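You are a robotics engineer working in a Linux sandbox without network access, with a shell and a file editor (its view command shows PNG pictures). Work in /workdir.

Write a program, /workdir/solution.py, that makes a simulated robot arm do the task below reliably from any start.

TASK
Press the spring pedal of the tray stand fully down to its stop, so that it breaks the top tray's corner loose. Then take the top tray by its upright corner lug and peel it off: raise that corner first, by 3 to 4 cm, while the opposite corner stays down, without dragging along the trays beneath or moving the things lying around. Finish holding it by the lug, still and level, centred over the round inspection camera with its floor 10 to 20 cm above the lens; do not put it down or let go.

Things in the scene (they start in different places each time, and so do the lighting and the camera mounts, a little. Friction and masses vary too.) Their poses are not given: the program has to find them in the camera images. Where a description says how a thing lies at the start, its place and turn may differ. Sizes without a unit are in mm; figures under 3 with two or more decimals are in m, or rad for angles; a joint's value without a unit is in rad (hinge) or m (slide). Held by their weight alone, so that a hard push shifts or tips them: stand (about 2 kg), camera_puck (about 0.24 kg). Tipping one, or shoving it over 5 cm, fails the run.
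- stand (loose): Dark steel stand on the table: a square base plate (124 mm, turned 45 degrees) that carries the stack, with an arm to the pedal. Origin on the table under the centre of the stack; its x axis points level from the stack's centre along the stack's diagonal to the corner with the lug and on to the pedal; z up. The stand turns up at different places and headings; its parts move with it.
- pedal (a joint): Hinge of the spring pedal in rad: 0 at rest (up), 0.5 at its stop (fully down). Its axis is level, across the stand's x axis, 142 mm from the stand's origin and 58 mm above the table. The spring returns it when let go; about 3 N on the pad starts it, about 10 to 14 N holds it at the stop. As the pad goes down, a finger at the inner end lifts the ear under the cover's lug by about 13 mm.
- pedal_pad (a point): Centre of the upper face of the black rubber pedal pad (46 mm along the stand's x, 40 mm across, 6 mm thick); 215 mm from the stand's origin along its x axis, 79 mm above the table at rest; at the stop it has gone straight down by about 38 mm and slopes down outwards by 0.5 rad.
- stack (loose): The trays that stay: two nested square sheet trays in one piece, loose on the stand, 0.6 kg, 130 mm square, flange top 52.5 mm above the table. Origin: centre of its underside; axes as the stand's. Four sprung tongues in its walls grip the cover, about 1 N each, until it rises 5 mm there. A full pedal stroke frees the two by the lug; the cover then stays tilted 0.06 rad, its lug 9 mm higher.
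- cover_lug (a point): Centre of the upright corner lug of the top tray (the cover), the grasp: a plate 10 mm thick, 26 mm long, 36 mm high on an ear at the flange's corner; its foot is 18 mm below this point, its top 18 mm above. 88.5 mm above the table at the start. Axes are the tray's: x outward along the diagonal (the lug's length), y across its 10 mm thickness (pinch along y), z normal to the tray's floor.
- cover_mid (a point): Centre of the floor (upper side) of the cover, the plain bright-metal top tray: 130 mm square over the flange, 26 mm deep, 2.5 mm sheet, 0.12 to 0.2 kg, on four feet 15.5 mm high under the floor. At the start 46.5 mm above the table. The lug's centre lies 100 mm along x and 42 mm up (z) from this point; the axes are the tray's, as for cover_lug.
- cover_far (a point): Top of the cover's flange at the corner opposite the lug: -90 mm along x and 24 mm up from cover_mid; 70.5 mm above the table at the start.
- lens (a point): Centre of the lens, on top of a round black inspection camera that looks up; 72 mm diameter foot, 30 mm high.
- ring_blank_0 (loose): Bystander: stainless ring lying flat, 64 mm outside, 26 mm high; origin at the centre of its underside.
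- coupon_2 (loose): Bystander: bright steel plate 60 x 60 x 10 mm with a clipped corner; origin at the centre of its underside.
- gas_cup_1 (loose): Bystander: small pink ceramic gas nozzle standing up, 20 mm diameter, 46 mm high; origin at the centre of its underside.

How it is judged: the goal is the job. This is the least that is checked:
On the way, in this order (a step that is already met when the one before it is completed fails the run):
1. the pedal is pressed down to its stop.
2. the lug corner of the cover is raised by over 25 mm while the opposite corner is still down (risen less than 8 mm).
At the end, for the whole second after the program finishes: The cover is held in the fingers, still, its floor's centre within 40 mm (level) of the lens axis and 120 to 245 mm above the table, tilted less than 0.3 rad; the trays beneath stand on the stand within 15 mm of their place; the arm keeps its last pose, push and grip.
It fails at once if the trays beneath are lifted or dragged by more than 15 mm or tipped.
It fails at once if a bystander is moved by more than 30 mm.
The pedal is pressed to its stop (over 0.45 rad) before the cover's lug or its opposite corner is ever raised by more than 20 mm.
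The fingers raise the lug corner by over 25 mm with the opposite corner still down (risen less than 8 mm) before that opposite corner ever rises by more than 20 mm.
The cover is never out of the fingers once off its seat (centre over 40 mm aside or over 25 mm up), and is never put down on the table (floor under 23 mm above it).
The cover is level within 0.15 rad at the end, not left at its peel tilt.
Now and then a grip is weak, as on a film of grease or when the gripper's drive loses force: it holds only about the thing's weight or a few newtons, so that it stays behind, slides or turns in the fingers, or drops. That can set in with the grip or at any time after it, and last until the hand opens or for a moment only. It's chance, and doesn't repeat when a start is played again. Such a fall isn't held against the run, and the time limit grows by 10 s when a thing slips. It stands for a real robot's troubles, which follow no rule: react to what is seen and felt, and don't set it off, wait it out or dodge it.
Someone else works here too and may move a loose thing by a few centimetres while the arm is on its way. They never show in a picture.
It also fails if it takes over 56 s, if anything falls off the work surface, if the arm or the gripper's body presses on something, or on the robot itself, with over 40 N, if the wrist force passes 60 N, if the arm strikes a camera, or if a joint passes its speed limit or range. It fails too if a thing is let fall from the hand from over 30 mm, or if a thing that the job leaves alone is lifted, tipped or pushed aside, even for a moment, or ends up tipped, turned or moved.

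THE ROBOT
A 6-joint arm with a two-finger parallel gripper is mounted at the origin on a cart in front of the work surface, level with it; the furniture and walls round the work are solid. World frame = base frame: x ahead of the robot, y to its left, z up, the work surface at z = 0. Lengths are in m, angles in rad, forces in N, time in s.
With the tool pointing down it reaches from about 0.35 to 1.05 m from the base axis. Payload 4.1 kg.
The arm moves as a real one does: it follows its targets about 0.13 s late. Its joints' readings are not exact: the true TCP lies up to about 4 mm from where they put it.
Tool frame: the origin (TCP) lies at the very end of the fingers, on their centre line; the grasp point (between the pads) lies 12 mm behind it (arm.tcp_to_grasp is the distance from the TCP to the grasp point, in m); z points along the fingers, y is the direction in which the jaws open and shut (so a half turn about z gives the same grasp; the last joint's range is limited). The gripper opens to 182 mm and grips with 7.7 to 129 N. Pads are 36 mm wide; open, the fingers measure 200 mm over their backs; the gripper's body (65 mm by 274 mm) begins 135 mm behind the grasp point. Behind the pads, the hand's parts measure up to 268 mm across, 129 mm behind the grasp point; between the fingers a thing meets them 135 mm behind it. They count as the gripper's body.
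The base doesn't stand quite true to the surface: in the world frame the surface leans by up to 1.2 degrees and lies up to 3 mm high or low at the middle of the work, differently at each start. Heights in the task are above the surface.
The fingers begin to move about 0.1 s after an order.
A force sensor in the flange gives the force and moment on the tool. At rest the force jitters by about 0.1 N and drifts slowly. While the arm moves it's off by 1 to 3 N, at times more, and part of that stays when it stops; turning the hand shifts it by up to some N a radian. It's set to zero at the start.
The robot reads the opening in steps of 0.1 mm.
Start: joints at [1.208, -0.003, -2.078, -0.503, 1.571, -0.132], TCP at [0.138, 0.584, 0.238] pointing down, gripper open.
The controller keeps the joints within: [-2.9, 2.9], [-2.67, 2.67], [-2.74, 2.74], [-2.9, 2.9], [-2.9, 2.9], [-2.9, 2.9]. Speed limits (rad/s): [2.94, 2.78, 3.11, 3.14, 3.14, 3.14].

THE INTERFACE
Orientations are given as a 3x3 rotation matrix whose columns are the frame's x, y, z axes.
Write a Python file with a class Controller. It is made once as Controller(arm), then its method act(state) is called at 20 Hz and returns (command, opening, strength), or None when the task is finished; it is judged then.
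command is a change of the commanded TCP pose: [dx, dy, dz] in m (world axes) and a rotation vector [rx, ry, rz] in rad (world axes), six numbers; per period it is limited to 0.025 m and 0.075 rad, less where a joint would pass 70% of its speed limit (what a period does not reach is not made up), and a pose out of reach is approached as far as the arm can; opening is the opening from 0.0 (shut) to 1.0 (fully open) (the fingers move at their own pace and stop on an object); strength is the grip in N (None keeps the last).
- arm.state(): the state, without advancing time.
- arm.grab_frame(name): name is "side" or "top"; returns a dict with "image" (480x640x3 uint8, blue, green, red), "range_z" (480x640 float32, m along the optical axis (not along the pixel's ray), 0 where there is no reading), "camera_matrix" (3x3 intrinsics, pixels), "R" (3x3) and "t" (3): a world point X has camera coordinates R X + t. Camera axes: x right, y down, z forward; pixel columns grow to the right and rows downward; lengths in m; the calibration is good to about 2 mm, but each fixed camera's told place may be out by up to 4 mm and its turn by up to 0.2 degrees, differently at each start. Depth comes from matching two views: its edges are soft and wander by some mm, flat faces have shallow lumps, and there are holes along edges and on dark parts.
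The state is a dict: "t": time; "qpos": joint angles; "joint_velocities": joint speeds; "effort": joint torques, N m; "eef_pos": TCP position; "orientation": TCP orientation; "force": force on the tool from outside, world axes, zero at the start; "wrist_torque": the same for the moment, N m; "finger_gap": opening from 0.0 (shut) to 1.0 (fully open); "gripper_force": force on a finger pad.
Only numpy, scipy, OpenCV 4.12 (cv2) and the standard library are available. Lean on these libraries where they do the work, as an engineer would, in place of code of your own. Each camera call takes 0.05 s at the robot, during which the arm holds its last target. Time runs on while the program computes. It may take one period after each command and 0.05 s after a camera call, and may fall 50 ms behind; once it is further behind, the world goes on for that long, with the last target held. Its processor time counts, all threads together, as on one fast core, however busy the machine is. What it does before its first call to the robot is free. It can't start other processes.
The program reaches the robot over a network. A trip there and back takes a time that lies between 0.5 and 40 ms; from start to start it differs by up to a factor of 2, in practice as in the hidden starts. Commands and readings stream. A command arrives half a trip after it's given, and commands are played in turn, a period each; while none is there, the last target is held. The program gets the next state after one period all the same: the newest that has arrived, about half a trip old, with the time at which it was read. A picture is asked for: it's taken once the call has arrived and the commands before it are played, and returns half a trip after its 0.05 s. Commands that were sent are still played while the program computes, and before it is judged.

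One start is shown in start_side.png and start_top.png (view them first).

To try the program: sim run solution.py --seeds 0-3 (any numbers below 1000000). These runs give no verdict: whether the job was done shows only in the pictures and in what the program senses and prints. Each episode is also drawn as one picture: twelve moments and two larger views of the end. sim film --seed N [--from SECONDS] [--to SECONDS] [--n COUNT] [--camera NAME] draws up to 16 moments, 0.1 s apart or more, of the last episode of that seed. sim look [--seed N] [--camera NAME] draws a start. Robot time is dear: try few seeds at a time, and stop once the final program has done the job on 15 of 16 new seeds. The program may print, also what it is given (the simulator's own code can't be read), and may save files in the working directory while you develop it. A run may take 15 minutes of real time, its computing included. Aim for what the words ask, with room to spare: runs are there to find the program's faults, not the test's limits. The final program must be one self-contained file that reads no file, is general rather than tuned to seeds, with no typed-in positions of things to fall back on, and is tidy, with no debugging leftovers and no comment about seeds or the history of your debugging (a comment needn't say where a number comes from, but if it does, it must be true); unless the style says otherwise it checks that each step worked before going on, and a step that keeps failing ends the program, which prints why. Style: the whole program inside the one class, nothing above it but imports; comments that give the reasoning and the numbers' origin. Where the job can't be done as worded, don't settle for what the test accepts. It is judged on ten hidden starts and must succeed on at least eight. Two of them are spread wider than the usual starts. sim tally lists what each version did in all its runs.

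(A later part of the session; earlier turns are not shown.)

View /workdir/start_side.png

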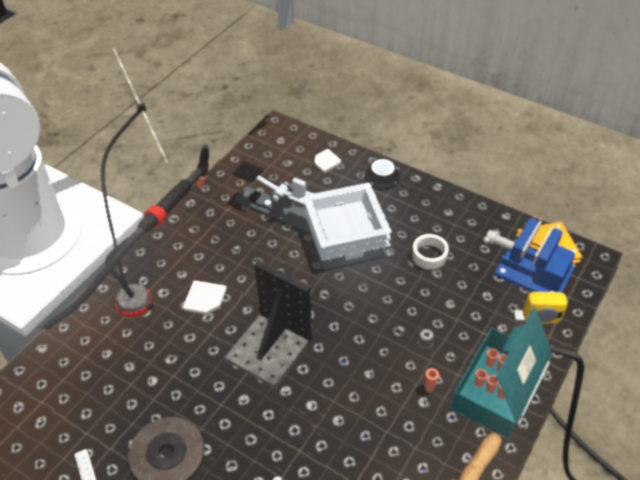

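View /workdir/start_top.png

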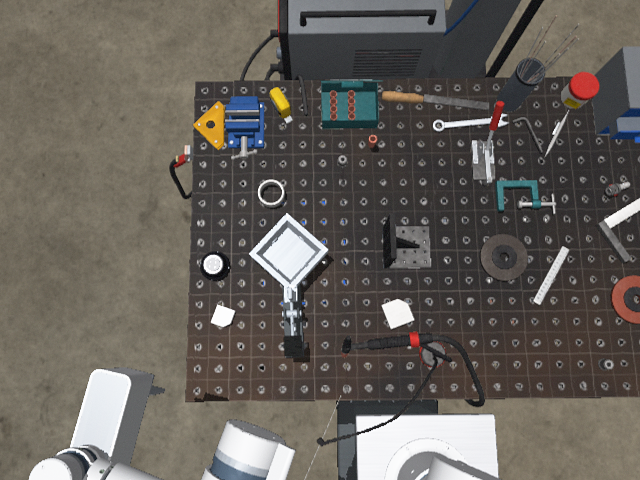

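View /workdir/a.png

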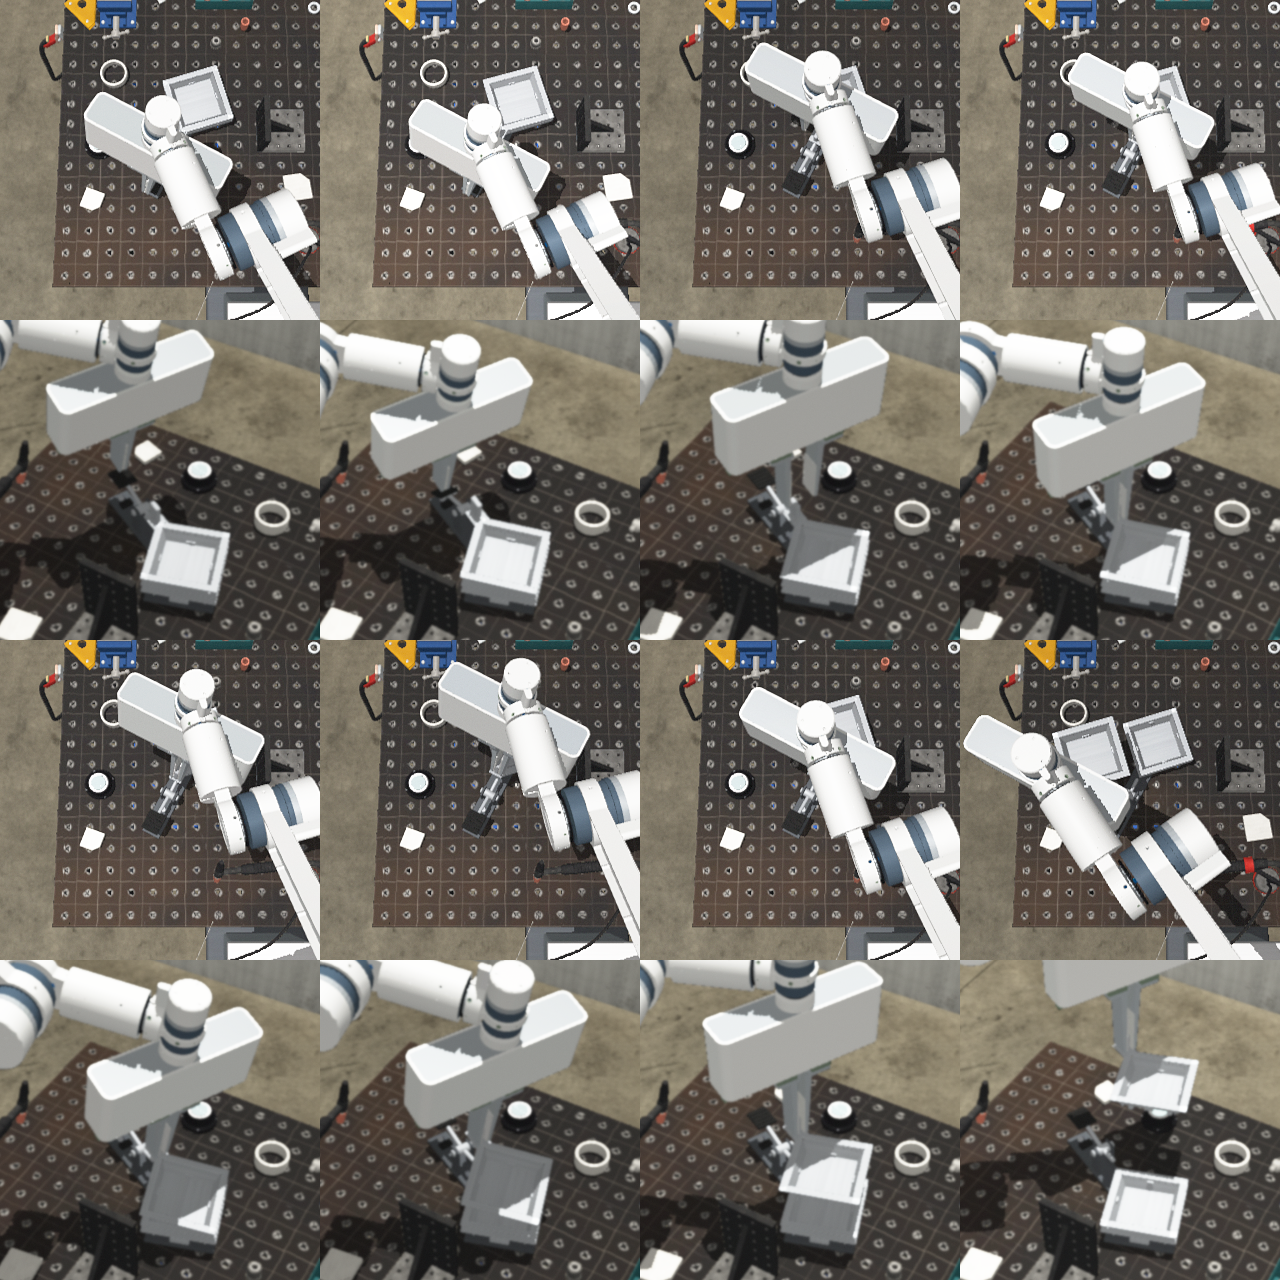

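```bash
cd /workdir; cat > l2.py <<'E'
import pickle,sys,numpy as np,cv2
from scipy.spatial.transform import Rotation as Ro
np.set_printoptions(precision=1,suppress=True,linewidth=200)
log,fr,S=pickle.load(open(sys.argv[1],'rb'))
Si=np.linalg.inv(S);R=S[:3,:3]
for i,(ph,st,cmd,op) in enumerate(log):
    if ph not in('peel','lift') or (i%2 and st['t']>17.8):continue
    T=np.eye(4);T[:3,:3]=st['orientation'];T[:3,3]=st['eef_pos'];T=Si@T;C=Si@cmd
    tl=lambda T:np.arctan2(T[0,2],-T[2,2])*1000
    print(ph,'%.2f'%st['t'],T[:3,3]*1000,C[:3,3]*1000,'%.0f %.0f'%(tl(T),tl(C)),st['qpos']*1000,st['effort'])
ims=[cv2.resize(f[1]['image'][130:330,280:480],None,fx=3,fy=3,interpolation=cv2.INTER_CUBIC) for _,_,f in fr[3:]]
cv2.imwrite('a.png',np.vstack([np.hstack(ims[:3]),np.hstack(ims[3:6])]))
E
python3 l2.py log/p0.pkl; sim film --seed 0 --from 17 --to 21 --n 6
```

View /workdir/a.png

```text
peel 17.23 [96.6 -0.6 90. ] [96.6  0.  89.2] 58 60 [  316.8   236.5 -2233.9  -862.4  1623.4   807.8] [ 29.5 -24.7  -0.4 -11.5  -1.7   1.2]
peel 17.27 [96.6 -0.6 90. ] [96.4  0.  90.1] 58 65 [  316.8   236.5 -2233.9  -862.4  1623.4   807.8] [ 27.3 -26.5   1.5 -10.5  -1.6   1.2]
peel 17.32 [96.6 -0.6 90. ] [96.2  0.  90.9] 58 71 [  316.8   236.5 -2233.9  -862.4  1623.4   807.8] [ 17.6 -34.5  10.4  -4.9  -0.9   0.7]
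peel 17.38 [96.7 -0.5 89.9] [95.9  0.  91.8] 59 76 [  316.8   236.4 -2233.8  -861.9  1623.4   807.7] [  5.2 -44.8  23.3   1.9   0.4  -0. ]
peel 17.43 [97.7  0.5 89.1] [95.7  0.  92.7] 62 81 [  316.8   236.3 -2233.6  -856.9  1623.4   807.7] [ -8.2 -54.3  36.3   4.8   2.   -1.1]
peel 17.48 [98.  1. 89.] [95.4  0.  93.5] 64 87 [  316.8   235.7 -2231.5  -850.5  1623.2   805.7] [-19.2 -50.6  33.    6.4   3.5  -0.9]
peel 17.52 [98.5  1.  89.6] [95.2  0.  94.4] 68 92 [  316.8   234.6 -2227.8  -841.4  1624.4   803.6] [-30.1 -49.4  31.    4.9   4.   -1.1]
peel 17.57 [99.2  0.7 90.1] [94.9  0.  95.3] 73 97 [  316.6   233.5 -2223.9  -831.7  1626.9   800.9] [-34.5 -50.6  31.6   4.3   4.2  -1. ]
peel 17.62 [99.5  0.6 90.7] [94.6  0.  96.1] 79 103 [  315.3   232.5 -2220.   -822.3  1630.3   798.3] [-31.9 -51.8  32.6   4.1   4.2  -1. ]
peel 17.68 [99.7  0.7 91.3] [94.4  0.  97. ] 84 108 [  313.4   231.5 -2216.1  -812.8  1633.9   795.9] [-30.6 -52.5  33.6   3.8   4.3  -1.1]
peel 17.73 [99.5  0.7 91.9] [94.1  0.  97.8] 90 113 [  311.2   230.5 -2212.1  -803.6  1637.4   793.2] [-30.  -52.4  33.8   3.9   4.3  -1. ]
peel 17.77 [99.3  0.8 92.7] [93.8  0.  98.7] 95 119 [  309.    229.5 -2207.9  -794.4  1641.    790.6] [-29.8 -52.2  33.8   3.9   4.3  -1.1]
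peel 17.82 [99.1  0.7 93.5] [93.5  0.  99.5] 101 124 [  306.7   228.6 -2203.7  -785.1  1644.8   788. ] [-29.7 -52.2  33.9   3.8   4.2  -1.1]
peel 17.93 [98.8  0.6 95.1] [ 92.9   0.  101.2] 112 135 [  302.1   226.9 -2195.2  -766.6  1652.4   782.8] [-29.9 -52.2  34.4   3.7   4.1  -1.1]
peel 18.02 [98.4  0.6 96.7] [ 92.3   0.  102.9] 124 146 [  297.6   225.4 -2186.6  -748.2  1660.1   777.5] [-30.3 -52.2  35.    3.5   3.9  -1.1]
peel 18.12 [98.2  0.6 98.2] [ 91.7   0.  104.6] 135 156 [  293.2   224.2 -2177.9  -729.6  1667.5   772.4] [-30.7 -52.   35.9   3.1   3.8  -1.2]
peel 18.23 [97.7  0.6 99.8] [ 91.1   0.  106.3] 146 167 [  288.7   223.2 -2169.1  -711.2  1674.6   767. ] [-30.7 -52.   36.3   3.1   3.7  -1.2]
peel 18.32 [ 97.2   0.6 101.3] [ 90.4   0.  108. ] 157 178 [  284.2   222.5 -2160.   -692.9  1681.6   761.6] [-30.7 -52.3  36.7   3.    3.7  -1.2]
peel 18.43 [ 96.6   0.6 102.9] [ 89.8   0.  109.7] 168 188 [  279.8   222.  -2150.9  -674.7  1688.5   756.2] [-30.7 -52.6  37.    2.9   3.6  -1.2]
peel 18.52 [ 96.    0.6 104.5] [ 89.1   0.  111.3] 179 199 [  275.3   221.8 -2141.6  -656.5  1695.3   750.7] [-30.7 -52.9  37.4   2.8   3.6  -1.2]
peel 18.62 [ 95.5   0.6 106. ] [ 88.4   0.  113. ] 190 210 [  270.9   221.8 -2132.2  -638.3  1702.1   745.2] [-30.7 -52.5  37.8   2.7   3.5  -1.2]
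peel 18.73 [ 94.9   0.6 107.7] [ 88.    0.  113.8] 201 215 [  266.6   221.8 -2122.7  -620.2  1708.8   739.7] [-29.3 -50.5  36.7   2.1   3.4  -1.2]
peel 18.82 [ 94.1   0.4 109. ] [ 88.    0.  113.8] 207 215 [  263.6   221.8 -2116.4  -609.2  1713.1   736.7] [-26.8 -50.2  34.5   1.3   3.2  -1.2]
peel 18.93 [ 94.2   0.6 109.1] [ 88.    0.  113.8] 209 215 [  262.8   221.8 -2115.3  -606.4  1714.2   735.6] [-28.7 -50.2  37.5   1.7   3.2  -1.2]
peel 19.02 [ 94.3   0.6 109. ] [ 88.    0.  113.8] 209 215 [  262.8   221.8 -2115.2  -605.9  1714.4   735.3] [-29.  -50.2  37.6   1.9   3.3  -1.2]
lift 19.24 [ 94.3   0.6 109.1] [ 88.   -0.  114.1] 210 215 [  262.8   221.8 -2115.1  -605.7  1714.4   735.2] [-29.  -51.   37.7   2.    3.3  -1.2]
lift 19.34 [ 94.4   0.7 109. ] [ 88.   -0.  116.7] 210 215 [  262.8   221.7 -2114.8  -604.6  1714.4   735.1] [-29.  -62.6  38.5   2.3   3.3  -1.1]
lift 19.44 [ 95.    1.2 110.1] [ 88.   -0.1 121.3] 212 215 [  262.8   219.2 -2113.4  -598.4  1714.5   735.1] [-30.8 -68.2  42.2   1.6   3.3  -1.2]
lift 19.54 [ 96.5   1.2 113.7] [ 88.1  -0.1 127.2] 218 215 [  261.7   212.3 -2109.5  -583.4  1719.9   733.4] [-35.1 -74.6  50.1  -1.    2.2  -1.1]
lift 19.64 [ 93.7   0.6 121.5] [ 88.1  -0.2 133.4] 217 215 [  257.9   201.2 -2101.2  -567.5  1721.7   732.4] [-30.8 -67.9  46.9  -0.4   2.4  -1.2]
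lift 19.74 [ 90.5  -0.3 130.5] [ 88.1  -0.2 138.8] 214 215 [  254.5   188.8 -2091.8  -551.1  1722.9   731.6] [-29.4 -59.9  44.1  -0.3   2.4  -1.2]
lift 19.84 [ 88.8  -0.7 137.7] [ 88.1  -0.3 142.5] 213 215 [  252.5   178.3 -2084.5  -536.1  1723.7   731.1] [-29.4 -55.3  43.7  -0.5   2.4  -1.2]
lift 19.94 [ 88.2  -0.8 142.4] [ 88.2  -0.3 143.8] 212 215 [  251.5   171.2 -2079.8  -525.2  1724.2   730.8] [-29.8 -52.7  43.6  -0.7   2.4  -1.2]
lift 20.04 [ 88.   -0.8 144.4] [ 88.2  -0.3 143.8] 212 215 [  251.1   168.1 -2077.5  -519.9  1724.6   730.6] [-30.  -53.6  43.7  -0.7   2.4  -1.2]
lift 20.14 [ 88.2  -0.6 144.5] [ 88.2  -0.3 143.8] 213 215 [  250.9   167.8 -2077.1  -518.2  1724.8   730.4] [-30.1 -55.6  45.1  -0.8   2.4  -1.2]
lift 20.24 [ 88.3  -0.6 144.4] [ 88.2  -0.3 143.8] 214 215 [  250.9   167.8 -2077.1  -517.9  1724.9   730.3] [-30.2 -54.5  45.6  -0.7   2.4  -1.2]
lift 20.46 [ 88.3  -0.6 144.5] [ 89.9  -0.2 145.2] 214 184 [  250.9   167.7 -2077.1  -517.8  1725.    730.3] [ -8.1 -76.6  25.4  -8.9   1.   -0.3]
lift 20.56 [ 83.8  -2.6 148.9] [ 94.1  -0.1 148.6] 190 108 [  252.8   160.1 -2084.6  -541.9  1716.2   740.1] [  61.5 -100.2  -22.6  -14.4   -2.5    1.4]
lift 20.66 [ 82.9  -2.  153.1] [ 98.3  -0.  152.1] 125 31 [  272.7   137.5 -2123.4  -609.3  1675.5   770.9] [ 54.8 -72.4  -8.7 -14.   -2.4   1.4]
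lift 20.76 [ 89.3  -0.9 155.5] [100.    0.  153.5] 59 0 [  303.8   112.1 -2172.6  -681.7  1629.2   804.1] [ 26.1 -37.8  16.4 -12.5  -2.3   1.1]
lift 20.86 [ 95.   -0.5 156.6] [100.    0.  153.5] 21 0 [  325.4    97.7 -2202.2  -723.3  1601.4   823.1] [ 15.2 -30.8  22.4 -12.6  -2.4   1.2]
lift 20.96 [ 95.7  -0.8 157.1] [100.    0.  153.5] 5 0 [  333.2    95.2 -2210.   -738.4  1589.1   830.7] [ 26.4 -44.3  10.2 -12.6  -2.2   1.2]
lift 21.06 [ 96.2  -1.1 157. ] [100.    0.  153.5] 0 0 [  336.6    95.2 -2212.4  -743.6  1584.6   833.3] [ 29.7 -40.7   7.  -12.7  -2.2   1.2]
picture: /workdir/pics/part_0_0.png
```

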